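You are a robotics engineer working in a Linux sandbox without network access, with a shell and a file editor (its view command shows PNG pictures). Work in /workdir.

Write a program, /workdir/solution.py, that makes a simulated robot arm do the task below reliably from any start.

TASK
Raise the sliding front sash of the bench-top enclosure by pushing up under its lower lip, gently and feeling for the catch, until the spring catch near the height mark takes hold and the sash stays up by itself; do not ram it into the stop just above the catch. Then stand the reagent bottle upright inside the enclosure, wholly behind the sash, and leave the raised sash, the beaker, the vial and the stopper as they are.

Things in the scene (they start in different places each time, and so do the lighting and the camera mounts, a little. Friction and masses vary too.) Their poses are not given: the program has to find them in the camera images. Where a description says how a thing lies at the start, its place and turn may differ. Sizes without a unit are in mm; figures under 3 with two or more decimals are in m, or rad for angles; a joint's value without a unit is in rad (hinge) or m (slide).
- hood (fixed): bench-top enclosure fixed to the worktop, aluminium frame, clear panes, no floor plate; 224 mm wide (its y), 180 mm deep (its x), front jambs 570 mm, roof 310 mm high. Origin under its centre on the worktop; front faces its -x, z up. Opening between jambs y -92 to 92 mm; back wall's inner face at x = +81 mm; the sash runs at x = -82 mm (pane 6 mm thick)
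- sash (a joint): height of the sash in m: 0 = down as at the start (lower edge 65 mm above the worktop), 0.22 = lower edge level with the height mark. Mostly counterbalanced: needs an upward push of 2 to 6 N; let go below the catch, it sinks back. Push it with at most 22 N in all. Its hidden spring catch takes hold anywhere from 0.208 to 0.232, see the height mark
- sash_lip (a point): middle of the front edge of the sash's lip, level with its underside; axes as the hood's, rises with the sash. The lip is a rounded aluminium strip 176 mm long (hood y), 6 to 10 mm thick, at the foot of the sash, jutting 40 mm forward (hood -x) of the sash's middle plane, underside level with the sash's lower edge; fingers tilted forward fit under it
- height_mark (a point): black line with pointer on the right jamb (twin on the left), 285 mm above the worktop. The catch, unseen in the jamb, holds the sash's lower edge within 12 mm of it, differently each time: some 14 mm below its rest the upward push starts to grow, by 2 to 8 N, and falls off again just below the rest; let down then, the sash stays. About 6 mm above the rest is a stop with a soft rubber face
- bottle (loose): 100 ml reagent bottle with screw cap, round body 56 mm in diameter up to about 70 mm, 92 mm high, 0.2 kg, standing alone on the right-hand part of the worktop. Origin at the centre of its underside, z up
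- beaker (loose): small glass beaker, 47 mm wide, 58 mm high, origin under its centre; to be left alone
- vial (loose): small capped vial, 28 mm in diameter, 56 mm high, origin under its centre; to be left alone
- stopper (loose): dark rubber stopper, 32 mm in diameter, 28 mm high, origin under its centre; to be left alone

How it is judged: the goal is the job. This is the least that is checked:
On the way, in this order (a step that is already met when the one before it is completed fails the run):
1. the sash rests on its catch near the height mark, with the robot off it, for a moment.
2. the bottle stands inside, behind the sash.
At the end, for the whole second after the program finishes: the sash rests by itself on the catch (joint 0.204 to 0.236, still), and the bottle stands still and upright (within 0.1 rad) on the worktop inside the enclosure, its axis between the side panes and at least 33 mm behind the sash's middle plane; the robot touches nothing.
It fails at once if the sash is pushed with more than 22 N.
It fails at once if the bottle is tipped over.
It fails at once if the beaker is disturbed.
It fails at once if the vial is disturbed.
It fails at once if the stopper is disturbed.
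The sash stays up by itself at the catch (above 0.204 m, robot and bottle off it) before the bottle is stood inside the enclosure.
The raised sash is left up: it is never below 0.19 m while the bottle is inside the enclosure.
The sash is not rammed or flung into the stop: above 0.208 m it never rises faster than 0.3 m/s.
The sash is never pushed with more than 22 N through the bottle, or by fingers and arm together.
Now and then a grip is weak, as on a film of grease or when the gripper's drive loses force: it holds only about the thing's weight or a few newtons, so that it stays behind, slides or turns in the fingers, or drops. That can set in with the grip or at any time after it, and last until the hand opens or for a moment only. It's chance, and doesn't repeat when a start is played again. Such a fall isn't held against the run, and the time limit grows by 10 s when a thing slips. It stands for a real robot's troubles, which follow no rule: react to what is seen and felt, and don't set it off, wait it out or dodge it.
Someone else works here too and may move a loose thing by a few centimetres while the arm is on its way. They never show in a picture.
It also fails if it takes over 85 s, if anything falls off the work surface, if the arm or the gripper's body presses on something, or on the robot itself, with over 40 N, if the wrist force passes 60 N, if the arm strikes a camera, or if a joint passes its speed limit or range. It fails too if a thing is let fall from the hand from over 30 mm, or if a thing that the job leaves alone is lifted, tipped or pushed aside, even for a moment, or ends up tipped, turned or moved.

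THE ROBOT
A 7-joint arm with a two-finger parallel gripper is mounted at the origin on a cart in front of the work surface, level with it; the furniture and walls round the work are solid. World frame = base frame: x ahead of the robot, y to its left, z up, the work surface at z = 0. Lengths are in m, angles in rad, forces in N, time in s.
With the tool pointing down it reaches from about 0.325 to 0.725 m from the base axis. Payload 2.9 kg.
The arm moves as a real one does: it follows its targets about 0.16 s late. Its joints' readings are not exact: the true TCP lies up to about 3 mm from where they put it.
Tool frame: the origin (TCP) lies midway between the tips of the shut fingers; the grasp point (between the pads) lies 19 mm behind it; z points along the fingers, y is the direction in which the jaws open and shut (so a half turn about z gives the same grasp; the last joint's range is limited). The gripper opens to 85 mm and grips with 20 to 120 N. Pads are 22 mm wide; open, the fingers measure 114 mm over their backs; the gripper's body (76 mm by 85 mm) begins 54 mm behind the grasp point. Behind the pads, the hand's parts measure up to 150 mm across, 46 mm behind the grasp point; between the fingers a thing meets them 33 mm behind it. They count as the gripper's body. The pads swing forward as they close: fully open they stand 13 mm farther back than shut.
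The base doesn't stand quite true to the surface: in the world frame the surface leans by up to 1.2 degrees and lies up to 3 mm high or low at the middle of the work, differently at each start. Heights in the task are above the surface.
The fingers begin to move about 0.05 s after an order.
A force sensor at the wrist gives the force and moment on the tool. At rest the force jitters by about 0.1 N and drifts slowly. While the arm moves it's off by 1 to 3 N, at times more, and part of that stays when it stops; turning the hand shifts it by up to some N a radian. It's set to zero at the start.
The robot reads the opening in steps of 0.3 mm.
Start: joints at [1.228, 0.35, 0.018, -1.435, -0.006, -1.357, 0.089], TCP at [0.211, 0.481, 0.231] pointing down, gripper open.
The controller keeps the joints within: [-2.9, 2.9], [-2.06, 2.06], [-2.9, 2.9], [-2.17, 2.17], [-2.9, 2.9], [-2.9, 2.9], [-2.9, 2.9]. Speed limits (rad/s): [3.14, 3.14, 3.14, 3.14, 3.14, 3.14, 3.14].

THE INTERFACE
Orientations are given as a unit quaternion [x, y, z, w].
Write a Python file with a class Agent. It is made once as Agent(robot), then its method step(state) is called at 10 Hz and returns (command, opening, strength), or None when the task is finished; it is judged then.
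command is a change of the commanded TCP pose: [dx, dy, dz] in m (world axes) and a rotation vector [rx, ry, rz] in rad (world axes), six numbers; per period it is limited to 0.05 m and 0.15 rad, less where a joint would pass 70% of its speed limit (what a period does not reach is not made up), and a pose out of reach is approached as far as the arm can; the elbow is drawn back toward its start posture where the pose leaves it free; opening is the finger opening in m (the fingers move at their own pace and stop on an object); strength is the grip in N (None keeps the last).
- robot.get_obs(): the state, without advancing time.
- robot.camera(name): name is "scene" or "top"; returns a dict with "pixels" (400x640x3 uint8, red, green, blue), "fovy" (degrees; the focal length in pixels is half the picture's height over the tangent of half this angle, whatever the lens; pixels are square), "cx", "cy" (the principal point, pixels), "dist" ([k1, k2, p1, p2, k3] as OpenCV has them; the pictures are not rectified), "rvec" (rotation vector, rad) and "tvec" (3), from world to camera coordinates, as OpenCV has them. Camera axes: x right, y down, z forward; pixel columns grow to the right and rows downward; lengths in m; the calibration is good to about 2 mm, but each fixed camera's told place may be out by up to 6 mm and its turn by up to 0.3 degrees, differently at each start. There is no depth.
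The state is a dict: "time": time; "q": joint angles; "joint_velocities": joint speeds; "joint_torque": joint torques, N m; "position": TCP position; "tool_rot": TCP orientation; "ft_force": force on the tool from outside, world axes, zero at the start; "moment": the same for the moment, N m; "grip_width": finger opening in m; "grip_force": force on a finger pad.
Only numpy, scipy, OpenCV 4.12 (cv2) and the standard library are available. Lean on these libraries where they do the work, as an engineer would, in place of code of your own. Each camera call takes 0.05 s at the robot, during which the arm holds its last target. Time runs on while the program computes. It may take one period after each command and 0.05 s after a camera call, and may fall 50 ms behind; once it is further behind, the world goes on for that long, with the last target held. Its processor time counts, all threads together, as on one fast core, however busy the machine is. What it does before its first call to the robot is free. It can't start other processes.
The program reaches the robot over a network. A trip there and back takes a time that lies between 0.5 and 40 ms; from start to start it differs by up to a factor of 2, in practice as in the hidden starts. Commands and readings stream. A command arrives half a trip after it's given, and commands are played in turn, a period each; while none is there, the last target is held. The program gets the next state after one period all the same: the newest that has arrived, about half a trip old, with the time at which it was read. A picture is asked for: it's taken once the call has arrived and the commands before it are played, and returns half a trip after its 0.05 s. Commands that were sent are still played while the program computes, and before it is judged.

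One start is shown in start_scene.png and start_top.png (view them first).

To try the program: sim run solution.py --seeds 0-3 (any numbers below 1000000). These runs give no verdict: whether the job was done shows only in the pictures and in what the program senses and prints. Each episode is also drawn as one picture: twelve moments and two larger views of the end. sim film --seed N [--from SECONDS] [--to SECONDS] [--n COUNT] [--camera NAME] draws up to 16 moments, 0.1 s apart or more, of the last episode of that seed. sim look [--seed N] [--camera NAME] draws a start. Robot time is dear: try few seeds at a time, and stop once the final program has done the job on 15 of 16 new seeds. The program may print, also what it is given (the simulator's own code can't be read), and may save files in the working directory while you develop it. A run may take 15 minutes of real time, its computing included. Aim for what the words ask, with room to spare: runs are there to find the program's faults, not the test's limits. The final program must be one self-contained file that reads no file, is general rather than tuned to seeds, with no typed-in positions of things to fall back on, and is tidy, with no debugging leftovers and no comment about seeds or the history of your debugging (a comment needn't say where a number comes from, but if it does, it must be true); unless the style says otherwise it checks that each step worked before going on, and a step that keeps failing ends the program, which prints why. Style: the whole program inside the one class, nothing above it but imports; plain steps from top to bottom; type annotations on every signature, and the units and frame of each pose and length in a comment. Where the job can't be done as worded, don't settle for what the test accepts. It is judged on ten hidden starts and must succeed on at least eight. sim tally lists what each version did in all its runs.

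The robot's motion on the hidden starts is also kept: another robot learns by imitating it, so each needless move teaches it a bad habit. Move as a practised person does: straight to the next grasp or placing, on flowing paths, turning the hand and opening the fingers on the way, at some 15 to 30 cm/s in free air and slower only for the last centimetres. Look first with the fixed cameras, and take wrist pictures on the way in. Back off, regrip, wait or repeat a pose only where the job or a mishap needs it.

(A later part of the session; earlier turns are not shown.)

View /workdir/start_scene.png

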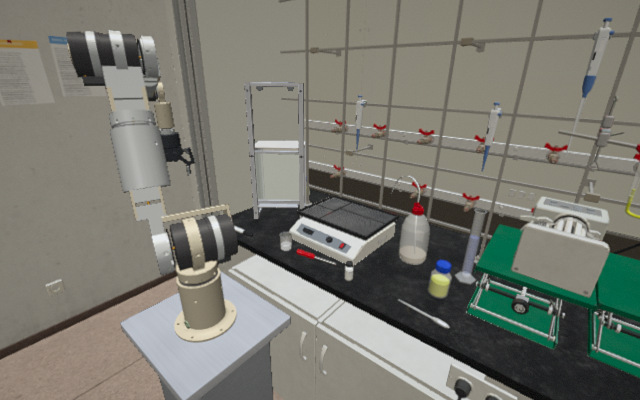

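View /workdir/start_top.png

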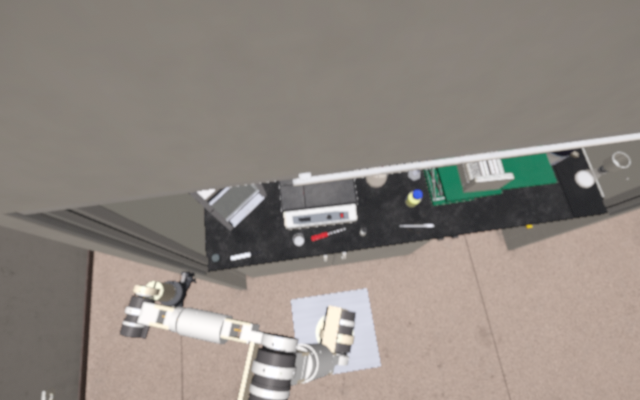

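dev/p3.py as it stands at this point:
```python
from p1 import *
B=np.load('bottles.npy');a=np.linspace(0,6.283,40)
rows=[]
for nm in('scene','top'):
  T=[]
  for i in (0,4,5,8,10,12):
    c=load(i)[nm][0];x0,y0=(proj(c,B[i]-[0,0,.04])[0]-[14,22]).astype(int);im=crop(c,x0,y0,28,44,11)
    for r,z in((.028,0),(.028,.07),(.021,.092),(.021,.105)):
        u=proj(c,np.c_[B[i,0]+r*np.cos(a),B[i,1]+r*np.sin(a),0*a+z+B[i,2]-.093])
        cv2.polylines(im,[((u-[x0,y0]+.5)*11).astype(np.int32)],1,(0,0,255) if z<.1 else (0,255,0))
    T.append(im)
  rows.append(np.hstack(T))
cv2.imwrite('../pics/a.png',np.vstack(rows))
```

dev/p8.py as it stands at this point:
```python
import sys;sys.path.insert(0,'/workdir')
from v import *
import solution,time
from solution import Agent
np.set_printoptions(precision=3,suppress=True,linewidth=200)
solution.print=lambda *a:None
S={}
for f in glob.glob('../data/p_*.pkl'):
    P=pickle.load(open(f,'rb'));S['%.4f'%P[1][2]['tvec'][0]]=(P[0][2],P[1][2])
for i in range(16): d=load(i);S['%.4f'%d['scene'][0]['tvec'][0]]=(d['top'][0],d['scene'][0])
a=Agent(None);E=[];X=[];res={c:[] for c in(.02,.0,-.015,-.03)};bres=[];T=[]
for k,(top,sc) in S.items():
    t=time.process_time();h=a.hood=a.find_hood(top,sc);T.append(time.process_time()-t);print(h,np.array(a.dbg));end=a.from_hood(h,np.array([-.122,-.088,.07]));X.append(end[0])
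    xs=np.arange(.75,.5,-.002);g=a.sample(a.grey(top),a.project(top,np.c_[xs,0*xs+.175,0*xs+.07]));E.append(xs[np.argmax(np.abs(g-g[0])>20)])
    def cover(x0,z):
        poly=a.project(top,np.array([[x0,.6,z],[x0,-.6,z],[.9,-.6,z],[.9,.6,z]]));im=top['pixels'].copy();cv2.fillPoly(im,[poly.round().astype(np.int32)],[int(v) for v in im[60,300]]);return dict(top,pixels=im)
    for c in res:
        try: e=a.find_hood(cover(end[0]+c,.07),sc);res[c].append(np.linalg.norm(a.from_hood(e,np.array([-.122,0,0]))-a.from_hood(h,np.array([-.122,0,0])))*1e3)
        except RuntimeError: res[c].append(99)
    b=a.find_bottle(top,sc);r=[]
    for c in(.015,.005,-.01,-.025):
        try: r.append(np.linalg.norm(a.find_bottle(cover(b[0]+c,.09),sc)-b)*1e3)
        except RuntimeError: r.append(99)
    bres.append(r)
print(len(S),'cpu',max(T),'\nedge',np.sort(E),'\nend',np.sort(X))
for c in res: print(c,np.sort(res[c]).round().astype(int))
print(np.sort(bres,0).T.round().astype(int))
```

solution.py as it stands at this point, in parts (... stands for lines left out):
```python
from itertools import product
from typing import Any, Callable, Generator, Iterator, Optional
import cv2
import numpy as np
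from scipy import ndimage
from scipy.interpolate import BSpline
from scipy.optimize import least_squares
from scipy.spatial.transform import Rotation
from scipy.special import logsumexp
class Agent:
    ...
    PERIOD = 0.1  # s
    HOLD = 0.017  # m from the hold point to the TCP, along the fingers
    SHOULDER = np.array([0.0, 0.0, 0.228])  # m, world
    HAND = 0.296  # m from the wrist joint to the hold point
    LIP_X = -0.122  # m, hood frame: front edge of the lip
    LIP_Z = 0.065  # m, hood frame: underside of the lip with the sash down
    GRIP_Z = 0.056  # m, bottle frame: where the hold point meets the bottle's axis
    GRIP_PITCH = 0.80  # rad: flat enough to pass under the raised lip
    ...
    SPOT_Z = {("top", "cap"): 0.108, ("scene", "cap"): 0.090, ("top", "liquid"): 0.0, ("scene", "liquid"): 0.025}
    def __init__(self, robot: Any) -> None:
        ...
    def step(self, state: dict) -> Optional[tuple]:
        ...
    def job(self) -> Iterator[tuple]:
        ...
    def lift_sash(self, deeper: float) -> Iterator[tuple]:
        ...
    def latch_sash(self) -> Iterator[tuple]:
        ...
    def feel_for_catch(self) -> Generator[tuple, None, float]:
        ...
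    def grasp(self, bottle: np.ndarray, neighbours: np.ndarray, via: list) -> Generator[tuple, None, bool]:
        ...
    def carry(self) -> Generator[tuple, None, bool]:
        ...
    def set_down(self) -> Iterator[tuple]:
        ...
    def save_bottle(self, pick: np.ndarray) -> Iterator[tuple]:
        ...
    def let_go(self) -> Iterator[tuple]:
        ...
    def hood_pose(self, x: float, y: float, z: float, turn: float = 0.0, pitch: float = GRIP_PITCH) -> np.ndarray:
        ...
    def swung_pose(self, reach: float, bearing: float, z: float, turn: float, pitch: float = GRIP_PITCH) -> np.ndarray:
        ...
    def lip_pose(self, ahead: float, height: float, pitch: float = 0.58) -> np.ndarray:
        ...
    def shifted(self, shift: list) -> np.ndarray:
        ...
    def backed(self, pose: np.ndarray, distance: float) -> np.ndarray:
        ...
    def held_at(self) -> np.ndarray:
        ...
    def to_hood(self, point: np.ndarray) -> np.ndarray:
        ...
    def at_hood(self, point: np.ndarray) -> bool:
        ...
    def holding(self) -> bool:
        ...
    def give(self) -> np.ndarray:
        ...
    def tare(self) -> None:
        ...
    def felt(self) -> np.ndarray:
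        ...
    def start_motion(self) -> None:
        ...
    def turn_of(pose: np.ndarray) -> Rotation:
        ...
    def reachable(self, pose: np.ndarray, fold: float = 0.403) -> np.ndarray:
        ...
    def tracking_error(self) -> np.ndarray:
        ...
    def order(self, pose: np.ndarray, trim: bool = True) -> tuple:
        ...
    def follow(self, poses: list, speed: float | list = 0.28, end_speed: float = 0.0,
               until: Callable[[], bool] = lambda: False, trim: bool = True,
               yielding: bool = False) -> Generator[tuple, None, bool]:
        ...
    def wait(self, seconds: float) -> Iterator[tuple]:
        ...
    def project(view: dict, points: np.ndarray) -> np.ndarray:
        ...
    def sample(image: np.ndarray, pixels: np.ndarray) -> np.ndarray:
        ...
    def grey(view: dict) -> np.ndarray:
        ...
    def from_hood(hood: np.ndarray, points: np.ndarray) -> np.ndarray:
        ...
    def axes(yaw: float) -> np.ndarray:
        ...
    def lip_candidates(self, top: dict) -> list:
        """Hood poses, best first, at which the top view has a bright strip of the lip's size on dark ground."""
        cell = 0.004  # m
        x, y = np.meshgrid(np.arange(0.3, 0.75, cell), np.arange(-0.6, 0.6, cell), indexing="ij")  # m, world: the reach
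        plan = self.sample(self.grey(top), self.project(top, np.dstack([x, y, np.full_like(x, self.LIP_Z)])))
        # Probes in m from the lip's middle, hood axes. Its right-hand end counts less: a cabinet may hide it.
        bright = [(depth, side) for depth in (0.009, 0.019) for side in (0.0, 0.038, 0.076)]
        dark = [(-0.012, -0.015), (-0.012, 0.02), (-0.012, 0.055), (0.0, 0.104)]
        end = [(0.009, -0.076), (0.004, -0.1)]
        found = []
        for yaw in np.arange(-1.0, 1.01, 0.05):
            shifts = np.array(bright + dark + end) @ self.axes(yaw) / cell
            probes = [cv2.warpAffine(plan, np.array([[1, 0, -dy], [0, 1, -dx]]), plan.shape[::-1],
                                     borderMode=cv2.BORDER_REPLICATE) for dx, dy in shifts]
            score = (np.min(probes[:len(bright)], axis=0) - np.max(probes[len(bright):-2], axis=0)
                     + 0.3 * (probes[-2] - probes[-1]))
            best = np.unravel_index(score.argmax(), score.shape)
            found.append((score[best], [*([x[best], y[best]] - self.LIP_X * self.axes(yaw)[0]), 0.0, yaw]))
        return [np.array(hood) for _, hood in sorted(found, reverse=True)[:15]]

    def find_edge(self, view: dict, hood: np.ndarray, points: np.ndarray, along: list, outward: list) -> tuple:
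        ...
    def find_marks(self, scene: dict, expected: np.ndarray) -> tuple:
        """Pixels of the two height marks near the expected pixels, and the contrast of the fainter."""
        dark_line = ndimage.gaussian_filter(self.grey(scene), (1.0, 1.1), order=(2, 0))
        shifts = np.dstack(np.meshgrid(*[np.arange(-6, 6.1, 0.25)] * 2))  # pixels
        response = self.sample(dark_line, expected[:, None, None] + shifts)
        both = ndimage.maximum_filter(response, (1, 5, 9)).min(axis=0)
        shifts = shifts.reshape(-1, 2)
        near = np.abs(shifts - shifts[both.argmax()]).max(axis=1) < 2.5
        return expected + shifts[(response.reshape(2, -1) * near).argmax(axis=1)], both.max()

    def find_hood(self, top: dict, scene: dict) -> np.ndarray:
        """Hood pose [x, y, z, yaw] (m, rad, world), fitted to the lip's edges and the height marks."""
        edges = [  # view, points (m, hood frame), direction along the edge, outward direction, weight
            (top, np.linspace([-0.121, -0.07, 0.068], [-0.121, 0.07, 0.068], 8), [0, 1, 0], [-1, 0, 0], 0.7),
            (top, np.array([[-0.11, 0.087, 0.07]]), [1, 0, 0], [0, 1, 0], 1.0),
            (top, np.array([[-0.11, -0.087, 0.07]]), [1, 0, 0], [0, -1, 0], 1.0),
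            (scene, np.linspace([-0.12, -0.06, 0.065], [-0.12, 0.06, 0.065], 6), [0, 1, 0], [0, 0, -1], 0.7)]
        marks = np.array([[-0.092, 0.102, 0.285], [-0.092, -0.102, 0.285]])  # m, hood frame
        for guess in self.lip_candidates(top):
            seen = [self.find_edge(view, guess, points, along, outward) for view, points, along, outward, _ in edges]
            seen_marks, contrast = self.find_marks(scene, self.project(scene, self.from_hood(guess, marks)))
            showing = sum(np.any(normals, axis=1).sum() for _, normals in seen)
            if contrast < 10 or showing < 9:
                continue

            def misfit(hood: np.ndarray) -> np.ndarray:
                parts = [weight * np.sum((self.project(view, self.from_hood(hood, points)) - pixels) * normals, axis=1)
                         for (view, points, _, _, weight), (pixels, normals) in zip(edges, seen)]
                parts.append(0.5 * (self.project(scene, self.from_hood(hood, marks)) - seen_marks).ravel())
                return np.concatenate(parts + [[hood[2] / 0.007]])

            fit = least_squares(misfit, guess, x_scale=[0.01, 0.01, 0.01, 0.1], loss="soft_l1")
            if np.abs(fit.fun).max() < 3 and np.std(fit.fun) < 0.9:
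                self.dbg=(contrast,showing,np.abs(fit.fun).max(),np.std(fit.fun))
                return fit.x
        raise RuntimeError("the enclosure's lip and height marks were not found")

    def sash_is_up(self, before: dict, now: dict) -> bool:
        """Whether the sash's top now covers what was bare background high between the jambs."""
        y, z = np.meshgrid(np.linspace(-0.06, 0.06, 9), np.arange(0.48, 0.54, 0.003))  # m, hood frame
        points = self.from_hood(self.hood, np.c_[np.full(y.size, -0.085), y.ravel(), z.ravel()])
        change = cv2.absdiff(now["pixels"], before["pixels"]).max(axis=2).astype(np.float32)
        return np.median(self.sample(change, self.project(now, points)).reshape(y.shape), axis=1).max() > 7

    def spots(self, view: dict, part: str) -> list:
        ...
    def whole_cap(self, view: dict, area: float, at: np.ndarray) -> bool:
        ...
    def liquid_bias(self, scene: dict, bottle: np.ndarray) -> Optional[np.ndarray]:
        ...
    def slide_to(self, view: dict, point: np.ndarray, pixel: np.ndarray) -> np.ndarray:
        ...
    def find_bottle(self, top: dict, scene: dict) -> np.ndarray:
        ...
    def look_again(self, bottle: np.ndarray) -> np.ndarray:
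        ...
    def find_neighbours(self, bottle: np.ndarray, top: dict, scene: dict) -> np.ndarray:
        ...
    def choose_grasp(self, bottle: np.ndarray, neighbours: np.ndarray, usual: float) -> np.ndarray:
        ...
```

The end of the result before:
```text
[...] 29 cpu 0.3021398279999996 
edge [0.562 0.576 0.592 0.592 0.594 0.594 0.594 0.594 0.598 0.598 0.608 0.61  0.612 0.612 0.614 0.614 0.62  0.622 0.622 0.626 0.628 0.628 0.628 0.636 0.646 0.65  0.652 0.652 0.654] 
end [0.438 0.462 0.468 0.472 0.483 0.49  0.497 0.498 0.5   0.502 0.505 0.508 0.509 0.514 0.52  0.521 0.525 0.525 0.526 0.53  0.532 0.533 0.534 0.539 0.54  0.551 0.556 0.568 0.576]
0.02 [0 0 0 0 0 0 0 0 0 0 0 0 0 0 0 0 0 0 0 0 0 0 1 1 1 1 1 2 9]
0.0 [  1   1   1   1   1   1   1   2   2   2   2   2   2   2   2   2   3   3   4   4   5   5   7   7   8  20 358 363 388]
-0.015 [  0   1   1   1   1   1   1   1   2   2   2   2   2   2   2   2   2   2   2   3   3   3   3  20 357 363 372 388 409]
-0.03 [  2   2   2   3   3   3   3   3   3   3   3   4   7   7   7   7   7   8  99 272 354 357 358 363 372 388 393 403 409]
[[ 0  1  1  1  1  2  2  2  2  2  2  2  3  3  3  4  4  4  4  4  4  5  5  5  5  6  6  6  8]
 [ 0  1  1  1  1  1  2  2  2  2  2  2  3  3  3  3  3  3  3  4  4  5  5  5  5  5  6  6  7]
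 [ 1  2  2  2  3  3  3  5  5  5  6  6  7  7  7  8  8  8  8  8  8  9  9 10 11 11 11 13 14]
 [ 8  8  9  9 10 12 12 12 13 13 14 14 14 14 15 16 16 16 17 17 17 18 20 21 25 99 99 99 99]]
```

```bash
cd /workdir; python3 - <<'E'
s=open('solution.py').read()
s=s.replace('''        shifts = np.dstack(np.meshgrid(*[np.arange(-6, 6.1''','''        dark_line -= np.clip(np.minimum(np.roll(dark_line, 6, axis=1), np.roll(dark_line, -6, axis=1)), 0, None)  # short
        shifts = np.dstack(np.meshgrid(*[np.arange(-6, 6.1''')
s=s.replace("self.dbg=(contrast,showing,np.abs(fit.fun).max(),np.std(fit.fun))","self.dbg=(contrast,showing,np.abs(fit.fun).max(),np.std(fit.fun));self.dbg2=(seen_marks,fit.fun,self.project(scene, self.from_hood(fit.x, marks)))")
open('solution.py','w').write(s)
E
cd dev; cat > p9.py <<'E'
exec(open('p8.py').read().split('a=Agent')[0])
a=Agent(None);T=[]
for k,(top,sc) in S.items():
    h=a.find_hood(top,sc)
    if a.dbg[2]>1.7 or a.dbg[0]<16:
        print(k,np.array(a.dbg),a.dbg2[1].round(1))
        x0,y0=(a.dbg2[0][0]-[10,14]).astype(int);im=crop(sc,x0,y0,70,30,8)
        for u,col in ((a.dbg2[0],(0,0,255)),(a.dbg2[2],(0,255,0))):
            for p in u: cv2.circle(im,tuple(((p-[x0,y0]+.5)*8).astype(int)),3,col,-1)
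        T.append(im)
while len(T)%3:T.append(T[0]*0)
cv2.imwrite('../pics/a.png',np.vstack([np.hstack(T[i:i+3]) for i in range(0,len(T),3)]))
E
python3 p9.py; python3 p8.py | tail -8 | head -4
```

View /workdir/pics/a.png

```text
-0.3017 [19.048 16.     2.806  0.724] [-0.2 -0.2 -0.1 -0.  -0.   0.1  0.1  0.1  0.7  0.2  0.4  0.4  0.5  0.5  0.6 -2.8  0.3 -0.3  0.6 -0.3  0.9]
-0.2963 [22.519 15.     1.771  0.482] [-0.1  0.1 -0.   0.   0.2  0.1  0.1  0.3  0.3 -0.2  0.   0.1  0.1  0.1 -1.8  0.   0.9 -0.   0.4 -0.3 -0.6]
-0.3013 [12.275 10.     2.228  0.603] [ 0.3 -0.1 -0.5  0.1  0.1 -0.   0.3  0.4  0.  -1.1  0.   0.   0.   0.   0.   0.   0.9  0.1  0.8  0.4  2.2]
-0.2951 [15.947 16.     0.709  0.289] [ 0.  -0.  -0.   0.1  0.  -0.   0.   0.1  0.4 -0.   0.   0.1  0.   0.1  0.   0.2  0.3 -0.7  0.7 -0.4 -0.5]
-0.3052 [19.804 15.     2.006  0.475] [-0.1 -0.1 -0.  -0.  -0.1 -0.  -0.   0.1  0.   0.3  0.2  0.3  0.3  0.2 -2.   0.  -0.1  0.3 -0.6 -0.2 -0. ]
-0.2882 [16.494 15.     2.332  0.541] [-0.1 -0.1 -0.1  0.  -0.   0.1  0.1  0.1  0.1 -0.1  0.3  0.4  0.3  0.4 -2.3  0.   0.2 -0.1  0.2 -0.3  0.1]
-0.2886 [21.337 16.     2.348  0.751] [-0.2 -0.1 -0.2 -0.1 -0.1  0.  -0.   0.   0.5  0.5  0.6  0.5  0.6  0.7  0.6 -2.3 -0.2 -0.3  0.3 -0.3  2. ]
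0.02 [ 0  0  0  0  0  0  0  0  0  0  0  0  0  0  0  0  0  0  0  0  0  0  1  1  1  1  1  2 99]
0.0 [  1   1   1   1   1   1   1   2   2   2   2   2   2   2   2   2   3   3   4   4   5   5   7   7   8  99 358 363 388]
-0.015 [  0   1   1   1   1   1   1   1   2   2   2   2   2   2   2   2   2   2   2   3   3   3   3   3   5  99 357 363 388]
-0.03 [  2   2   2   3   3   3   3   3   3   3   4   7   7   7   7   7   8   9  11  99  99 272 354 357 358 363 388 391 403]
```

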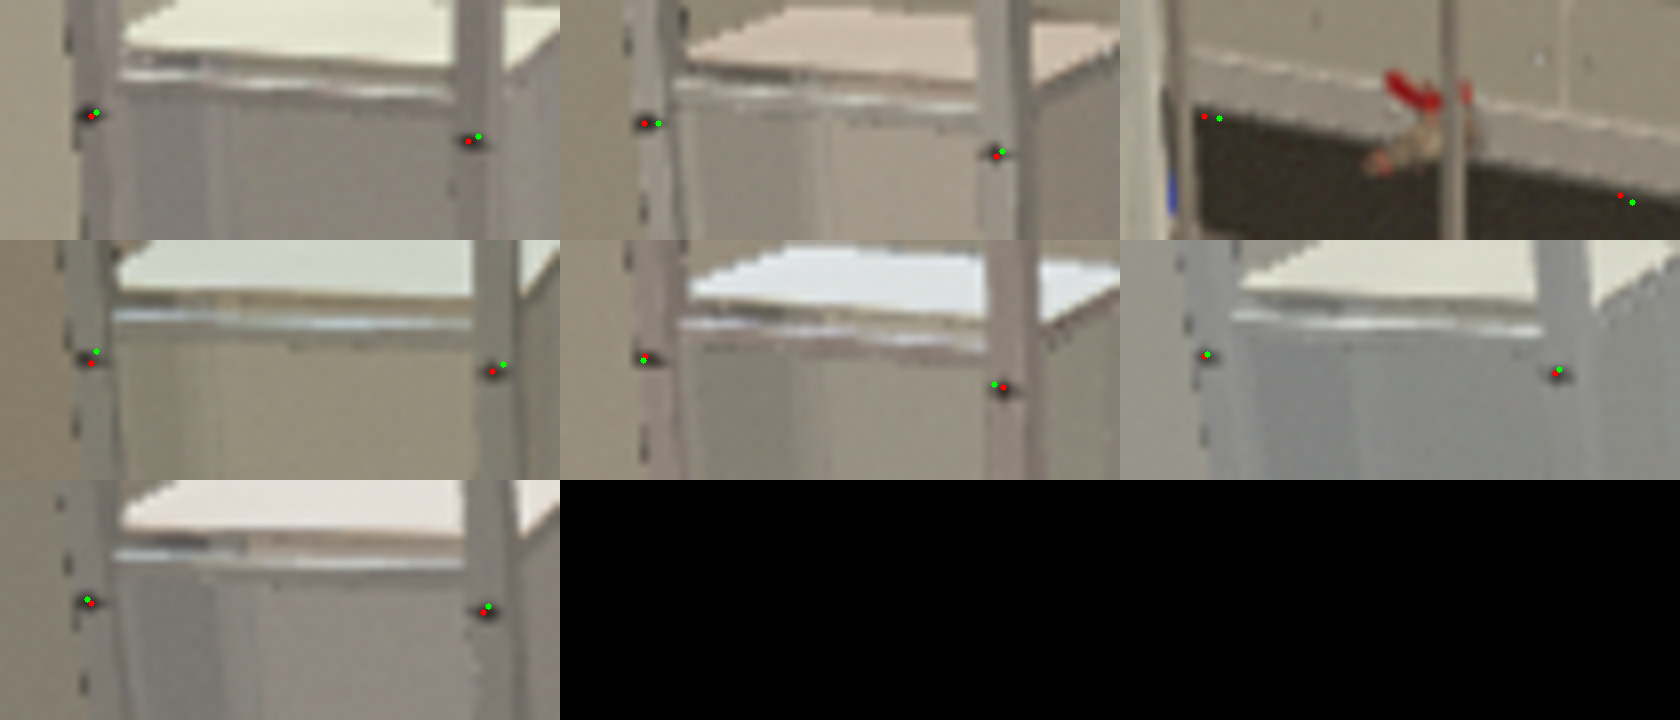

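```bash
cd /workdir; python3 - <<'E'
s=open('solution.py').read()
a=s.index("        dark_line = ndimage");b=s.index("        both = ndimage")
s=s[:a]+'''        grey = cv2.GaussianBlur(self.grey(scene), (0, 0), sigmaX=0.9, sigmaY=0.5)
        shifts = np.dstack(np.meshgrid(*[np.arange(-6, 6.1, 0.25)] * 2))  # pixels
        above, centre, below = (self.sample(grey, expected[:, None, None] + shifts + [0, rows]) for rows in (-2.5, 0, 2.5))
        response = np.minimum(above, below) - centre  # a mark is darker than the jamb on both sides of it
'''+s[b:]
s=s.replace("np.linspace([-0.12, -0.06, 0.065], [-0.12, 0.06, 0.065], 6)","np.linspace([-0.12, -0.06, 0.065], [-0.12, 0.03, 0.065], 6)")
s=s.replace('''            showing = sum(np.any(normals, axis=1).sum() for _, normals in seen)
            if contrast < 10 or showing < 9:''','''            showing = min(np.any(seen[i][1], axis=1).sum() for i in (0, 3))  # points of the lip's front, in each view
            if contrast < 20 or showing < 3:''')
s=s.replace("reverse=True)[:15]]","reverse=True)[:25]]").replace("if np.abs(fit.fun).max() < 3 and np.std(fit.fun) < 0.9:","if np.std(fit.fun) < 1.0:")
open('solution.py','w').write(s)
E
cd dev; python3 p8.py | grep -v -e '^edge' -e '^end'
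```

```text
[0.606 0.334 0.008 0.468] [45.163  6.     1.13   0.349]
[0.602 0.346 0.004 0.377] [49.917  6.     0.529  0.221]
[ 0.589  0.38  -0.004  0.381] [51.575  6.     1.607  0.455]
[0.598 0.326 0.011 0.348] [44.947  6.     1.565  0.411]
[0.598 0.365 0.009 0.427] [42.755  6.     1.297  0.368]
[0.614 0.359 0.004 0.441] [40.809  6.     0.642  0.23 ]
[0.605 0.349 0.005 0.398] [51.603  6.     0.866  0.345]
[ 0.521  0.337 -0.006  0.374] [57.901  6.     1.347  0.397]
[0.551 0.329 0.006 0.526] [57.447  6.     0.808  0.327]
[0.593 0.374 0.002 0.668] [55.047  6.     1.215  0.438]
[0.542 0.337 0.007 0.383] [45.188  6.     1.052  0.256]
[0.572 0.332 0.005 0.555] [61.945  6.     4.229  0.998]
[ 0.585  0.332 -0.002  0.597] [61.133  6.     0.453  0.191]
[ 0.537  0.326 -0.003  0.585] [39.666  6.     0.655  0.288]
[0.56  0.325 0.001 0.569] [48.26   6.     1.016  0.394]
[0.611 0.325 0.004 0.375] [51.565  6.     0.747  0.285]
[0.607 0.366 0.    0.368] [46.695  6.     1.705  0.425]
[0.588 0.323 0.006 0.479] [41.458  6.     0.894  0.35 ]
[0.616 0.375 0.003 0.359] [38.346  6.     0.575  0.227]
[0.572 0.327 0.01  0.467] [59.594  6.     1.392  0.424]
[0.612 0.339 0.005 0.664] [48.845  6.     3.838  0.886]
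[0.568 0.343 0.002 0.46 ] [54.741  6.     1.828  0.564]
[0.538 0.321 0.016 0.48 ] [50.01   6.     2.273  0.56 ]
[0.628 0.371 0.001 0.442] [53.322  6.     0.419  0.138]
[0.548 0.324 0.003 0.389] [49.292  6.     1.47   0.45 ]
[0.58  0.368 0.004 0.623] [44.934  6.     0.571  0.28 ]
[0.623 0.334 0.001 0.627] [50.015  6.     0.791  0.234]
[0.586 0.329 0.013 0.395] [49.282  6.     1.826  0.485]
[ 0.574  0.375 -0.003  0.417] [48.264  6.     0.702  0.222]
29 cpu 0.1569194829999998 
0.02 [0 0 0 0 0 0 0 0 0 0 0 0 0 0 0 0 0 0 0 0 0 0 0 1 1 1 2 5 6]
0.0 [1 1 1 1 1 1 1 1 1 2 2 2 2 2 3 3 3 3 4 4 4 5 5 5 7 7 7 7 7]
-0.015 [0 1 1 1 1 1 1 1 1 1 1 2 2 2 2 2 2 2 2 2 2 3 3 3 3 3 3 3 5]
-0.03 [1 2 3 3 3 3 3 3 3 4 4 5 5 5 6 6 6 6 6 6 6 6 7 7 7 7 8 8 9]
[[ 0  1  1  1  1  2  2  2  2  2  2  2  3  3  3  4  4  4  4  4  4  5  5  5  5  6  6  6  8]
 [ 0  1  1  1  1  1  2  2  2  2  2  2  3  3  3  3  3  3  3  4  4  5  5  5  5  5  6  6  7]
 [ 1  2  2  2  3  3  3  5  5  5  6  6  7  7  7  8  8  8  8  8  8  9  9 10 11 11 11 13 14]
 [ 8  8  9  9 10 12 12 12 13 13 14 14 14 14 15 16 16 16 17 17 17 18 20 21 25 99 99 99 99]]
```

```bash
cd /workdir; python3 - <<'E'
import re
s=open('solution.py').read()
a=s.index("    def find_hood(");b=s.index("    def sash_is_up(")
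s=s[:a]+'''    def fit_hood(self, top: dict, scene: dict, guess: np.ndarray) -> tuple:
        """Hood pose fitted to the lip's edges and the height marks near a guess, and its misfit (pixels)."""
        marks = np.array([[-0.092, 0.102, 0.285], [-0.092, -0.102, 0.285]])  # m, hood frame
        seen_marks, contrast = self.find_marks(scene, self.project(scene, self.from_hood(guess, marks)))
        if contrast < 20:
            return guess, np.inf
        edges = [  # view, points (m, hood frame), direction along the edge, outward direction, weight
            (top, np.linspace([-0.121, -0.07, 0.068], [-0.121, 0.07, 0.068], 8), [0, 1, 0], [-1, 0, 0], 0.7),
            (scene, np.linspace([-0.12, -0.06, 0.065], [-0.12, 0.03, 0.065], 6), [0, 1, 0], [0, 0, -1], 0.7),
            (top, np.array([[-0.11, 0.087, 0.07]]), [1, 0, 0], [0, 1, 0], 1.0),
            (top, np.array([[-0.11, -0.087, 0.07]]), [1, 0, 0], [0, -1, 0], 1.0)]
        seen = [self.find_edge(view, guess, points, along, outward) for view, points, along, outward, _ in edges]
        if any(normals.any(axis=1).sum() < 3 for _, normals in seen[:2]):  # the lip's front must show in both views
            return guess, np.inf

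        def misfit(hood: np.ndarray) -> np.ndarray:
            parts = [weight * np.sum((self.project(view, self.from_hood(hood, points)) - pixels) * normals, axis=1)
                     for (view, points, _, _, weight), (pixels, normals) in zip(edges, seen)]
            parts.append(0.5 * (self.project(scene, self.from_hood(hood, marks)) - seen_marks).ravel())
            return np.concatenate(parts + [[hood[2] / 0.007]])  # the worktop lies near z = 0

        fit = least_squares(misfit, guess, x_scale=[0.01, 0.01, 0.01, 0.1], loss="soft_l1")
        return fit.x, np.std(fit.fun)

    def find_hood(self, top: dict, scene: dict) -> np.ndarray:
        """Hood pose [x, y, z, yaw] (m, rad, world): the first candidate that both views bear out."""
        for guess in self.lip_candidates(top):
            hood, misfit = self.fit_hood(top, scene, guess)
            if misfit < 2.0:
                hood, misfit = self.fit_hood(top, scene, hood)
                if misfit < 1.2:
                    print("DBG hood", hood.round(3), round(misfit, 2))
                    return hood
        raise RuntimeError("the enclosure's lip and height marks were not found")

'''+s[b:]
open('solution.py','w').write(s)
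E
cd dev; sed -i 's/print(h,np.array(a.dbg));//; s/^solution.print=.*/M=[];solution.print=lambda *a:M.append(a[-1]) if a[0]=="DBG hood" else 0/' p8.py; echo 'print(np.sort(M[::5]),max(M))' >> p8.py; python3 p8.py | grep -v -e '^edge' -e '^end'; cat ../solution.py
```

```text
29 cpu 0.17541643999999934 
0.02 [ 0  0  0  0  0  0  0  0  0  0  0  0  0  0  0  0  0  0  0  0  0  0  0  0  0  0  0  3 10]
0.0 [1 1 1 1 1 2 2 2 2 3 3 3 3 3 3 3 4 5 5 5 6 6 6 6 7 7 7 7 8]
-0.015 [1 1 1 1 2 2 2 2 2 2 2 3 3 3 3 3 3 3 3 4 4 4 5 5 5 5 7 8 9]
-0.03 [ 1  1  2  2  3  3  3  3  3  3  4  5  5  6  6  6  7  7  7  8  9  9  9  9 10 10 11 11 13]
[[ 0  1  1  1  1  2  2  2  2  2  2  2  3  3  3  4  4  4  4  4  4  5  5  5  5  6  6  6  8]
 [ 0  1  1  1  1  1  2  2  2  2  2  2  3  3  3  3  3  3  3  4  4  5  5  5  5  5  6  6  7]
 [ 1  2  2  2  3  3  3  5  5  5  6  6  7  7  7  8  8  8  8  8  8  9  9 10 11 11 11 13 14]
 [ 8  8  9  9 10 12 12 12 13 13 14 14 14 14 15 16 16 16 17 17 17 18 20 21 25 99 99 99 99]]
[0.12 0.2  0.2  0.22 0.22 0.24 0.24 0.26 0.26 0.27 0.28 0.3  0.3  0.35 0.35 0.35 0.35 0.37 0.38 0.39 0.4  0.41 0.42 0.44 0.48 0.54 0.55 0.88 0.99] 1.19
from itertools import product
from typing import Any, Callable, Generator, Iterator, Optional

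import cv2
import numpy as np
from scipy import ndimage
from scipy.interpolate import BSpline
from scipy.optimize import least_squares
from scipy.spatial.transform import Rotation
from scipy.special import logsumexp


class Agent:
    """Raises the enclosure's sash onto its catch, then stands the bottle inside.

    Units are m, rad, s and N. Positions are in the world frame unless a comment says otherwise.
    A "pose" is [x, y, z, heading, pitch]: the hold point between the pads (m, world), the turn
    of the fingers about world z and their tilt below the horizontal (rad). The jaws stay level.
    """

    PERIOD = 0.1  # s
    HOLD = 0.017  # m from the hold point to the TCP, along the fingers
    SHOULDER = np.array([0.0, 0.0, 0.228])  # m, world
    HAND = 0.296  # m from the wrist joint to the hold point
    LIP_X = -0.122  # m, hood frame: front edge of the lip
    LIP_Z = 0.065  # m, hood frame: underside of the lip with the sash down
    GRIP_Z = 0.056  # m, bottle frame: where the hold point meets the bottle's axis
    GRIP_PITCH = 0.80  # rad: flat enough to pass under the raised lip
    # m, bottle frame: height on the axis at which each colour's centre appears in each view
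    SPOT_Z = {("top", "cap"): 0.108, ("scene", "cap"): 0.090, ("top", "liquid"): 0.0, ("scene", "liquid"): 0.025}

    def __init__(self, robot: Any) -> None:
        self.robot = robot
        self.state: dict = {}
        self.forces: list = []  # N, world axes: all wrist readings so far
        self.opening = 0.085  # m, ordered finger opening
        self.steps = self.job()

    def step(self, state: dict) -> Optional[tuple]:
        self.state = state
        self.forces.append(state["ft_force"])
        try:
            return next(self.steps, None)
        except RuntimeError as reason:
            print("Stopped:", reason)
            return None

    # ------------------------------------------------------------------ the job

    def job(self) -> Iterator[tuple]:
        self.start_motion()
        top, first_scene = self.robot.camera("top"), self.robot.camera("scene")
        self.hood = self.find_hood(top, first_scene)

        # 1. Raise the sash onto its catch.
        for depth in (0.0, 0.006, 0.012):  # m, hood x: deeper after each slip
            yield from self.lift_sash(depth)
            yield from self.latch_sash()
            top, scene = self.robot.camera("top"), self.robot.camera("scene")
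            if self.sash_is_up(first_scene, scene):
                break
        else:
            raise RuntimeError("the sash keeps slipping off the fingers")

        # 2. Fetch the bottle and stand it inside; after a slip, find it and take it again.
        via = [self.hood_pose(-0.175, 0.02, 0.217, -0.07, 1.04), self.hood_pose(-0.175, -0.14, 0.24, -0.16, 1.32),
               self.swung_pose(0.5, -0.15, 0.223, 0.54, 1.11)]
        bottle = self.find_bottle(top, scene)
        for _ in range(4):
            print("DBG bottle", bottle.round(3))
            if (yield from self.grasp(bottle, self.find_neighbours(bottle, top, scene), via)):
                pick = self.pose
                if (yield from self.carry()):
                    yield from self.set_down()
                else:
                    print("DBG LOST", self.state["time"], self.state["grip_width"], self.felt().round(1))
                    yield from self.save_bottle(pick)
            yield from self.let_go()

            # 3. Check where the bottle stands, and that the sash is still up.
            top, scene = self.robot.camera("top"), self.robot.camera("scene")
            if not self.sash_is_up(first_scene, scene):
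                raise RuntimeError("the sash has come down again")
            bottle = self.find_bottle(top, scene)
            depth, side, _ = self.to_hood(bottle)
            print("DBG end", self.to_hood(bottle).round(3))
            if depth > -0.045 and abs(side) < 0.08:
                print("Done: the sash is on its catch and the bottle stands behind it.")
                return
            via = [np.r_[self.pose[:2], max(self.pose[2], bottle[2] + 0.17), self.pose[3:]]]
        raise RuntimeError("the bottle keeps slipping from the hand")

    def lift_sash(self, deeper: float) -> Iterator[tuple]:
        """Scoops the shut fingers under the lip, `deeper` (m, hood x) than usual, and lifts it to below the catch."""
        self.opening = 0.0
        yield from self.follow([self.lip_pose(-0.08, 0.07, 1.35), self.lip_pose(-0.065, -0.025),
                                self.lip_pose(-0.025, -0.036), self.lip_pose(deeper - 0.008, -0.034)], end_speed=0.04)
        # Slanting up and in until the lip is felt hooks it about equally deep wherever it really is.
        self.tare()
        slant = [self.lip_pose(deeper + 0.011, height) for height in (-0.018, -0.015, 0.015)]
        yield from self.follow(slant, speed=0.04, end_speed=0.04, trim=False,
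                               until=lambda: np.hypot(self.felt()[0], self.felt()[2]) > 1.7)
        depth, _, start = self.to_hood(self.held_at()) - [self.LIP_X, 0, self.LIP_Z]  # m from the lip's edge
        depth = min(depth + 0.003, self.to_hood(self.pose[:3])[0] - self.LIP_X)
        print("DBG contact", round(start, 4), round(depth, 4), self.felt().round(1), self.pose[4].round(2))
        rises = np.linspace(0.012, 0.178, 8)  # m of sash travel
        if (yield from self.follow([self.lip_pose(depth, min(start, 0.0) + rise) for rise in rises], speed=0.15,
                                   end_speed=0.02, until=lambda: np.linalg.norm(self.felt()) > 18,
                                   trim=False, yielding=True)):
            raise RuntimeError("the sash sticks below the catch")

    def latch_sash(self) -> Iterator[tuple]:
        """Feels the sash over its catch and lets it down; a caught sash leaves the fingers."""
        for _ in range(3):
            weight = yield from self.feel_for_catch()
            yield from self.follow([self.shifted([-0.007, 0, -0.012])], speed=0.05, trim=False)
            yield from self.wait(0.3)
            print("DBG release", weight, self.felt().round(1))
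            if -self.felt()[2] < max(1.2, 0.5 * weight):
                return
            yield from self.follow([self.shifted([0.005, 0, 0.004])], speed=0.03, trim=False)
        raise RuntimeError("the catch does not take hold")

    def feel_for_catch(self) -> Generator[tuple, None, float]:
        """Rises slowly until the push has grown and fallen off, or the stop is met. Returns the sash's weight (N)."""
        pushes = [-self.felt()[2]] * 2  # N
        beyond = 0  # periods since the push fell off
        while beyond < 2 and self.to_hood(self.pose[:3])[2] < self.LIP_Z + 0.26:
            force = self.felt()
            pushes.append(-force[2])
            smooth = np.convolve(pushes, [0.5, 0.5], "valid")
            growth = smooth - np.minimum.accumulate(smooth)
            peak = growth.argmax()
            if beyond or (growth[peak] > 1.5 and smooth[-1] < smooth[peak] - 0.6 * growth[peak]):
                beyond += 1
            spare = 20.0 - np.linalg.norm(force)  # N
            if spare < 0:
                break
            rise = 0.001 if beyond else np.clip(0.00015 * spare, 0.0004, 0.002)  # m
            yield self.order(self.shifted(self.give() + [0, 0, rise]), trim=False)
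        print("DBG catch", beyond, " ".join("%.1f" % p for p in pushes), self.to_hood(self.held_at()).round(4))
        return float(np.percentile(pushes, 25))

    def grasp(self, bottle: np.ndarray, neighbours: np.ndarray, via: list) -> Generator[tuple, None, bool]:
        """Takes the bottle (m, world) by its body, looking again on the way in. True if it is firmly in the hand."""
        self.opening = 0.085
        if self.at_hood(bottle):
            target = self.reachable(np.r_[bottle + [0, 0, self.GRIP_Z], self.hood[3], self.GRIP_PITCH], fold=0.385)
        else:
            target = self.choose_grasp(bottle, neighbours, np.arctan2(bottle[1], bottle[0]) + 0.7)
        yield from self.follow(via + [self.reachable(self.backed(target, d), fold=0.385) for d in (0.16, 0.09)],
                               end_speed=0.1)
        now = self.look_again(bottle)
        if np.linalg.norm(now - bottle) > 0.008 and not self.at_hood(now):
            target = self.choose_grasp(now, neighbours, target[3])
        target[:2] = now[:2]
        self.tare()
        yield from self.follow([self.backed(target, 0.08), self.backed(target, 0.04), target], speed=[0.14, 0.12, 0.08],
                               until=lambda: np.linalg.norm(self.felt()) > 10)
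        yield from self.wait(0.1)
        self.opening = 0.0
        yield from self.wait(0.4)
        print("DBG grip", self.state["grip_width"], self.state["grip_force"])
        return self.holding() and self.state["grip_force"] > 15

    def carry(self) -> Generator[tuple, None, bool]:
        """Carries the bottle over the bench and in under the lip. False if it slips or strikes something."""
        start = self.pose
        reach, bearing = np.hypot(*start[:2]), np.arctan2(start[1], start[0])
        if self.at_hood(start[:3]):
            route = [start + [0, 0, 0.03, 0, 0]]
            speeds = [0.12]
        else:
            across = [self.swung_pose(0.53, -0.1, 0.195, 0.15), self.hood_pose(-0.16, -0.14, 0.21, 0.3)]
            route = [np.r_[start[:2], max(0.13, start[2] + 0.05), start[3:]],
                     self.swung_pose(min(reach, 0.55), bearing, max(0.195, start[2] + 0.06), start[3] - bearing),
                     *[pose for pose in across if np.arctan2(pose[1], pose[0]) > bearing + 0.1],
                     self.hood_pose(-0.134, 0.025, 0.143, 0.55)]
            speeds = [0.24] * len(route)
        route += [self.hood_pose(-0.056, 0, 0.09, 0.08), self.hood_pose(-0.022, 0, 0.09), self.hood_pose(-0.022, 0, 0.08)]
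        stopped = yield from self.follow(
            route, speed=speeds + [0.14, 0.08, 0.04], end_speed=0.04,
            until=lambda: not self.holding() or (np.linalg.norm(self.felt()) > 9
                                                 and np.linalg.norm(self.held_at() - start[:3]) > 0.015))
        return not stopped

    def set_down(self) -> Iterator[tuple]:
        """Lowers the hand until the worktop takes the bottle's weight, most slowly where that is expected."""
        self.tare()
        for height, speed in ((0.010, 0.035), (-0.02, 0.015)):  # m above the expected touch, m/s
            below = np.r_[self.pose[:2], min(self.pose[2], self.hood[2] + self.GRIP_Z + height), self.pose[3:]]
            if (yield from self.follow([below], speed=speed, end_speed=0.015, trim=False,
                                       until=lambda: self.felt()[2] > 1.8 or self.state["grip_width"] < 0.03)):
                print("DBG down", self.to_hood(self.held_at()).round(4))
                yield self.order(self.shifted([0, 0, 0.25 * speed]), trim=False)  # take back what the lag would add
                return
        raise RuntimeError("the bottle did not meet the worktop")

    def save_bottle(self, pick: np.ndarray) -> Iterator[tuple]:
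        """If the bottle still hangs in the fingers, stands it down: at the hood if there, else at the pick pose."""
        if np.linalg.norm(self.felt()) > 9:  # ease off what was struck
            yield self.order(np.r_[self.held_at() + 0.0003 * (self.state["ft_force"] - self.zero), self.pose[3:]], trim=False)
        yield from self.wait(0.3)
        if self.state["grip_width"] > 0.03 and not self.at_hood(self.pose[:3]):
            above = [self.reachable(np.r_[pose[:2], 0.23, pose[3:]]) for pose in (self.pose, pick)]
            route = above if np.linalg.norm(self.pose[:2] - pick[:2]) > 0.04 else []
            yield from self.follow(route + [np.r_[pick[:2], min(self.pose[2], pick[2] + 0.06), pick[3:]]], speed=0.18,
                                   end_speed=0.03, until=lambda: self.state["grip_width"] < 0.03)
        if self.state["grip_width"] > 0.03:
            yield from self.set_down()

    def let_go(self) -> Iterator[tuple]:
        """Opens the fingers and draws them back clear of the bottle."""
        self.opening = 0.074
        yield from self.wait(0.2 if self.holding() else 0.5)
        if self.at_hood(self.pose[:3]):
            depth, side, height = self.to_hood(self.pose[:3])
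            route = [self.hood_pose(depth - 0.058, side, height + 0.044, self.pose[3] - self.hood[3], self.pose[4]),
                     self.hood_pose(min(-0.165, depth - 0.08), 0, max(0.175, height + 0.05))]
        else:
            route = [self.backed(self.pose, 0.06), self.reachable(self.backed(self.pose, 0.14))]
        yield from self.follow(route, speed=0.2)

    # ------------------------------------------------------------------ poses and readings

    def hood_pose(self, x: float, y: float, z: float, turn: float = 0.0, pitch: float = GRIP_PITCH) -> np.ndarray:
        """Pose at x, y, z (m, hood frame), headed `turn` (rad) left of the hood's x."""
        return self.reachable(np.r_[self.from_hood(self.hood, np.array([x, y, z])), self.hood[3] + turn, pitch])

    def swung_pose(self, reach: float, bearing: float, z: float, turn: float, pitch: float = GRIP_PITCH) -> np.ndarray:
        """Pose at a reach (m), bearing (rad) and height (m) from the base, headed `turn` (rad) left of the bearing."""
        return self.reachable(np.array([reach * np.cos(bearing), reach * np.sin(bearing), z, bearing + turn, pitch]))

    def lip_pose(self, ahead: float, height: float, pitch: float = 0.58) -> np.ndarray:
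        """Pose `ahead` (m, hood x) of the lip's edge and `height` (m) above the lip's start.

        It lies a little to the left, turned to the right, with the arm folded up: so the fingers lie flattest.
        """
        at = self.from_hood(self.hood, np.array([self.LIP_X + ahead, 0.02, self.LIP_Z + height]))
        return self.reachable(np.r_[at, self.hood[3] - 0.21, pitch], fold=0.385)

    def shifted(self, shift: list) -> np.ndarray:
        """The planned pose moved by `shift` (m, hood axes)."""
< truncated lines 254-371 >
...er(np.array([np.interp(t, times, column) for column in path.T]), trim)
        return False

    def wait(self, seconds: float) -> Iterator[tuple]:
        self.speed = 0.0
        for _ in range(round(seconds / self.PERIOD)):
            yield self.order(self.pose, trim=False)

    # ------------------------------------------------------------------ vision

    @staticmethod
    def project(view: dict, points: np.ndarray) -> np.ndarray:
        """Pixels [column, row] of points (m, world), in an array of the same layout."""
        focal = view["pixels"].shape[0] / 2 / np.tan(np.radians(view["fovy"]) / 2)
        lens = np.array([[focal, 0, view["cx"]], [0, focal, view["cy"]], [0, 0, 1]])
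        pixels = cv2.projectPoints(points.reshape(-1, 3), view["rvec"], view["tvec"], lens, view["dist"])[0]
        return pixels.reshape(*points.shape[:-1], 2)

    @staticmethod
    def sample(image: np.ndarray, pixels: np.ndarray) -> np.ndarray:
        return ndimage.map_coordinates(image, [pixels[..., 1], pixels[..., 0]], order=1, mode="nearest")

    @staticmethod
    def grey(view: dict) -> np.ndarray:
        return cv2.cvtColor(view["pixels"], cv2.COLOR_RGB2GRAY).astype(np.float32)

    @staticmethod
    def from_hood(hood: np.ndarray, points: np.ndarray) -> np.ndarray:
        """Points (m, hood frame) in the world; hood is [x, y, z, yaw] (m, rad, world)."""
        return Rotation.from_rotvec([0, 0, hood[3]]).apply(points) + hood[:3]

    @staticmethod
    def axes(yaw: float) -> np.ndarray:
        """Rows: the level x and y axes (world) of a frame turned by `yaw` (rad)."""
        return np.array([[np.cos(yaw), np.sin(yaw)], [-np.sin(yaw), np.cos(yaw)]])

    def lip_candidates(self, top: dict) -> list:
        """Hood poses, best first, at which the top view has a bright strip of the lip's size on dark ground."""
        cell = 0.004  # m
        x, y = np.meshgrid(np.arange(0.3, 0.75, cell), np.arange(-0.6, 0.6, cell), indexing="ij")  # m, world: the reach
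        plan = self.sample(self.grey(top), self.project(top, np.dstack([x, y, np.full_like(x, self.LIP_Z)])))
        # Probes in m from the lip's middle, hood axes. Its right-hand end counts less: a cabinet may hide it.
        bright = [(depth, side) for depth in (0.009, 0.019) for side in (0.0, 0.038, 0.076)]
        dark = [(-0.012, -0.015), (-0.012, 0.02), (-0.012, 0.055), (0.0, 0.104)]
        end = [(0.009, -0.076), (0.004, -0.1)]
        found = []
        for yaw in np.arange(-1.0, 1.01, 0.05):
            shifts = np.array(bright + dark + end) @ self.axes(yaw) / cell
            probes = [cv2.warpAffine(plan, np.array([[1, 0, -dy], [0, 1, -dx]]), plan.shape[::-1],
                                     borderMode=cv2.BORDER_REPLICATE) for dx, dy in shifts]
            score = (np.min(probes[:len(bright)], axis=0) - np.max(probes[len(bright):-2], axis=0)
                     + 0.3 * (probes[-2] - probes[-1]))
            best = np.unravel_index(score.argmax(), score.shape)
            found.append((score[best], [*([x[best], y[best]] - self.LIP_X * self.axes(yaw)[0]), 0.0, yaw]))
        return [np.array(hood) for _, hood in sorted(found, reverse=True)[:25]]

    def find_edge(self, view: dict, hood: np.ndarray, points: np.ndarray, along: list, outward: list) -> tuple:
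        """Pixels and image normals of the bright-to-dark edge near points (m, hood frame, as are the directions).

        The normal is zero where no dark ground shows before the lip, so that hidden stretches don't count.
        """
        pixels, further, outside = (self.project(view, self.from_hood(hood, points + 0.001 * np.array(shift)))
                                    for shift in ([0, 0, 0], along, outward))
        normals = (further - pixels)[:, ::-1] * [1, -1]
        normals *= np.sign(np.sum((outside - pixels) * normals, axis=1, keepdims=True))
        normals /= np.linalg.norm(normals, axis=1, keepdims=True)
        grey = self.grey(view)
        offsets = np.arange(-5, 5.01, 0.125)  # pixels
        profile = self.sample(grey, pixels[:, None] + offsets[:, None] * normals[:, None])
        slope = ndimage.gaussian_filter1d(profile, 6, axis=1, order=1, mode="nearest")
        before = points * [0, 1.1, 0] + [-0.135, 0, 0.045]  # m, hood frame
        shows = self.sample(grey, self.project(view, self.from_hood(hood, before))) < 0.5 * profile.max(axis=1)
        return pixels + offsets[slope.argmin(axis=1), None] * normals, normals * shows[:, None]

    def find_marks(self, scene: dict, expected: np.ndarray) -> tuple:
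        """Pixels of the two height marks near the expected pixels, and the contrast of the fainter."""
        grey = cv2.GaussianBlur(self.grey(scene), (0, 0), sigmaX=0.9, sigmaY=0.5)
        shifts = np.dstack(np.meshgrid(*[np.arange(-6, 6.1, 0.25)] * 2))  # pixels
        above, centre, below = (self.sample(grey, expected[:, None, None] + shifts + [0, rows]) for rows in (-2.5, 0, 2.5))
        response = np.minimum(above, below) - centre  # a mark is darker than the jamb on both sides of it
        both = ndimage.maximum_filter(response, (1, 5, 9)).min(axis=0)
        shifts = shifts.reshape(-1, 2)
        near = np.abs(shifts - shifts[both.argmax()]).max(axis=1) < 2.5
        return expected + shifts[(response.reshape(2, -1) * near).argmax(axis=1)], both.max()

    def fit_hood(self, top: dict, scene: dict, guess: np.ndarray) -> tuple:
        """Hood pose fitted to the lip's edges and the height marks near a guess, and its misfit (pixels)."""
        marks = np.array([[-0.092, 0.102, 0.285], [-0.092, -0.102, 0.285]])  # m, hood frame
        seen_marks, contrast = self.find_marks(scene, self.project(scene, self.from_hood(guess, marks)))
        if contrast < 20:
            return guess, np.inf
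        edges = [  # view, points (m, hood frame), direction along the edge, outward direction, weight
            (top, np.linspace([-0.121, -0.07, 0.068], [-0.121, 0.07, 0.068], 8), [0, 1, 0], [-1, 0, 0], 0.7),
            (scene, np.linspace([-0.12, -0.06, 0.065], [-0.12, 0.03, 0.065], 6), [0, 1, 0], [0, 0, -1], 0.7),
            (top, np.array([[-0.11, 0.087, 0.07]]), [1, 0, 0], [0, 1, 0], 1.0),
            (top, np.array([[-0.11, -0.087, 0.07]]), [1, 0, 0], [0, -1, 0], 1.0)]
        seen = [self.find_edge(view, guess, points, along, outward) for view, points, along, outward, _ in edges]
        if any(normals.any(axis=1).sum() < 3 for _, normals in seen[:2]):  # the lip's front must show in both views
            return guess, np.inf

        def misfit(hood: np.ndarray) -> np.ndarray:
            parts = [weight * np.sum((self.project(view, self.from_hood(hood, points)) - pixels) * normals, axis=1)
                     for (view, points, _, _, weight), (pixels, normals) in zip(edges, seen)]
            parts.append(0.5 * (self.project(scene, self.from_hood(hood, marks)) - seen_marks).ravel())
            return np.concatenate(parts + [[hood[2] / 0.007]])  # the worktop lies near z = 0

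        fit = least_squares(misfit, guess, x_scale=[0.01, 0.01, 0.01, 0.1], loss="soft_l1")
        return fit.x, np.std(fit.fun)

    def find_hood(self, top: dict, scene: dict) -> np.ndarray:
        """Hood pose [x, y, z, yaw] (m, rad, world): the first candidate that both views bear out."""
        for guess in self.lip_candidates(top):
            hood, misfit = self.fit_hood(top, scene, guess)
            if misfit < 2.0:
                hood, misfit = self.fit_hood(top, scene, hood)
                if misfit < 1.2:
                    print("DBG hood", hood.round(3), round(misfit, 2))
                    return hood
        raise RuntimeError("the enclosure's lip and height marks were not found")

    def sash_is_up(self, before: dict, now: dict) -> bool:
        """Whether the sash's top now covers what was bare background high between the jambs."""
        y, z = np.meshgrid(np.linspace(-0.06, 0.06, 9), np.arange(0.48, 0.54, 0.003))  # m, hood frame
        points = self.from_hood(self.hood, np.c_[np.full(y.size, -0.085), y.ravel(), z.ravel()])
        change = cv2.absdiff(now["pixels"], before["pixels"]).max(axis=2).astype(np.float32)
        return np.median(self.sample(change, self.project(now, points)).reshape(y.shape), axis=1).max() > 7

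    def spots(self, view: dict, part: str) -> list:
        """Centre (pixels) and area (pixels) of each patch in the colour of the "cap" or the "liquid"."""
        red, green, blue = cv2.split(view["pixels"].astype(np.float32))
        if part == "cap":
            mask = blue - np.maximum(red, green) > 0.25 * (blue + 30)
        else:
            mask = np.minimum(red, green) - blue - 1.5 * np.abs(red - green) > 0.16 * (green + 30)
        _, _, stats, centres = cv2.connectedComponentsWithStats(mask.astype(np.uint8))
        return [(centre, area) for centre, area in zip(centres[1:], stats[1:, cv2.CC_STAT_AREA]) if 25 < area < 600]

    def whole_cap(self, view: dict, area: float, at: np.ndarray) -> bool:
        """Whether a patch of `area` pixels is as large as an unhidden cap at `at` (m, world)."""
        right = Rotation.from_rotvec(view["rvec"]).as_matrix()[0]
        pixels = self.project(view, np.array([at, at + 0.001 * right]))
        return 1100 < area / np.sum((pixels[1] - pixels[0]) ** 2) < 2000  # mm^2

    def liquid_bias(self, scene: dict, bottle: np.ndarray) -> Optional[np.ndarray]:
        """Pixels from the liquid to its expected place in a bottle standing at `bottle` (m, world); None if not there."""
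        expected = self.project(scene, bottle + [0, 0, self.SPOT_Z["scene", "liquid"]])
        return next((expected - centre for centre, _ in self.spots(scene, "liquid")
                     if np.linalg.norm(expected - centre) < 6.5), None)

    def slide_to(self, view: dict, point: np.ndarray, pixel: np.ndarray) -> np.ndarray:
        """The level shift (m, world) that brings a point (m, world) onto a pixel."""
        return np.r_[least_squares(lambda shift: self.project(view, point + np.r_[shift, 0]) - pixel,
                                   [0, 0], method="lm").x, 0]

    def find_bottle(self, top: dict, scene: dict) -> np.ndarray:
        """Centre of the standing bottle's underside (m, world). Notes by how many pixels each view is out."""
        caps = [centre for centre, _ in self.spots(scene, "cap")]
        cap_up = [0, 0, self.SPOT_Z["scene", "cap"]]
        for aside in caps:  # the hood hides its own floor from above, but that floor's height is known
            bottle = self.hood[:3] + self.slide_to(scene, self.hood[:3] + cap_up, aside)
            self.top_bias, self.scene_bias = None, self.liquid_bias(scene, bottle)
            if self.at_hood(bottle) and self.scene_bias is not None:
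                return bottle
        for part in ("cap", "liquid"):  # triangulate; from above, the cap may be hidden
            for (above, area), aside in product(self.spots(top, part), caps):
                fit = least_squares(lambda at: np.r_[self.project(top, at + [0, 0, self.SPOT_Z["top", part]]) - above,
                                                     self.project(scene, at + cap_up) - aside],
                                    self.hood[:3], method="lm")
                bottle = fit.x * [1, 1, 0.7 if fit.x[2] < 0.025 else 1]  # the worktop is known to lie near z = 0
                self.top_bias = self.project(top, bottle + [0, 0, self.SPOT_Z["top", part]]) - above
                self.scene_bias = self.liquid_bias(scene, bottle)
                if (np.linalg.norm(fit.fun) < 4.5 and fit.x[2] > -0.03 and self.scene_bias is not None
                        and (part == "liquid" or self.whole_cap(top, area, bottle + cap_up))):
                    return bottle
        raise RuntimeError("no standing bottle is to be seen")

    def look_again(self, bottle: np.ndarray) -> np.ndarray:
        """The bottle's place (m, world) now: by its cap from above or, if that is hidden, by its liquid from aside."""
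        for name, part, bias in (("top", "cap", self.top_bias), ("scene", "liquid", self.scene_bias)):
            if bias is None:
                continue
            view = self.robot.camera(name)
            point = bottle + [0, 0, self.SPOT_Z[name, part]]
            for centre, area in sorted(self.spots(view, part), key=lambda spot: -spot[1]):
                shift = self.slide_to(view, point, centre + bias)
                if np.linalg.norm(shift) < 0.1 and (part == "liquid" or self.whole_cap(view, area, point)):
                    print("DBG again", name, shift.round(4), area)
                    return bottle + shift
        return bottle

    def find_neighbours(self, bottle: np.ndarray, top: dict, scene: dict) -> np.ndarray:
        """Places [x, y] (m, world) round the bottle that are taken at the fingertips' height."""
        around = np.dstack(np.meshgrid(*[np.arange(-0.16, 0.16, 0.004)] * 2)).reshape(-1, 2)  # m from the bottle
        taken = np.linalg.norm(around, axis=1) > 0.045
        points = bottle + np.c_[around, np.full(len(around), 0.035)]
        for view in (top, scene):  # free air shows the dark worktop in at least one view
            shade = self.sample(self.grey(view), self.project(view, points))
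            taken &= shade > np.percentile(shade, 25) + 22
        eye = -Rotation.from_rotvec(scene["rvec"]).inv().apply(scene["tvec"])  # m, world
        sight = (bottle - eye)[:2] / np.linalg.norm((bottle - eye)[:2])
        taken &= (around @ sight > 0) | (np.abs(around @ [-sight[1], sight[0]]) > 0.035)  # there the bottle itself shows
        return points[taken, :2]

    def choose_grasp(self, bottle: np.ndarray, neighbours: np.ndarray, usual: float) -> np.ndarray:
        """Grasp pose for the bottle (m, world): in reach, clear of its neighbours, headed near `usual` (rad, world).

        Also sets the opening: a little less than full where room is short.
        """
        low_parts = np.array([[0.015, 0.05], [-0.025, 0.063], [-0.06, 0.03], [-0.06, 0.0],
                              [0.015, -0.05], [-0.025, -0.063], [-0.06, -0.03]])  # m ahead and left of the hold point
        choices = {}
        for heading in usual + np.arange(-0.7, 0.71, 0.05):
            pose = np.r_[bottle + [0, 0, self.GRIP_Z], heading, self.GRIP_PITCH]
            too_near = sum(self.reachable(p)[4] - self.GRIP_PITCH for p in (pose, self.backed(pose, 0.1)))  # rad
            parts = bottle[:2] + low_parts @ self.axes(heading)
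            gaps = np.append(np.linalg.norm(neighbours[:, None] - parts, axis=2), 0.02)  # m; more room is no better
            room = -0.005 * logsumexp(-gaps / 0.005)  # m: a soft minimum, lower the deeper the overlap
            choices[room - 0.2 * too_near - 0.007 * abs(heading - usual)] = pose, room
        pose, room = choices[max(choices)]
        print("DBG heading", round(room, 3), pose[3].round(2))
        self.opening = 0.085 if room > -0.008 else 0.078
        return self.reachable(pose, fold=0.385)
```

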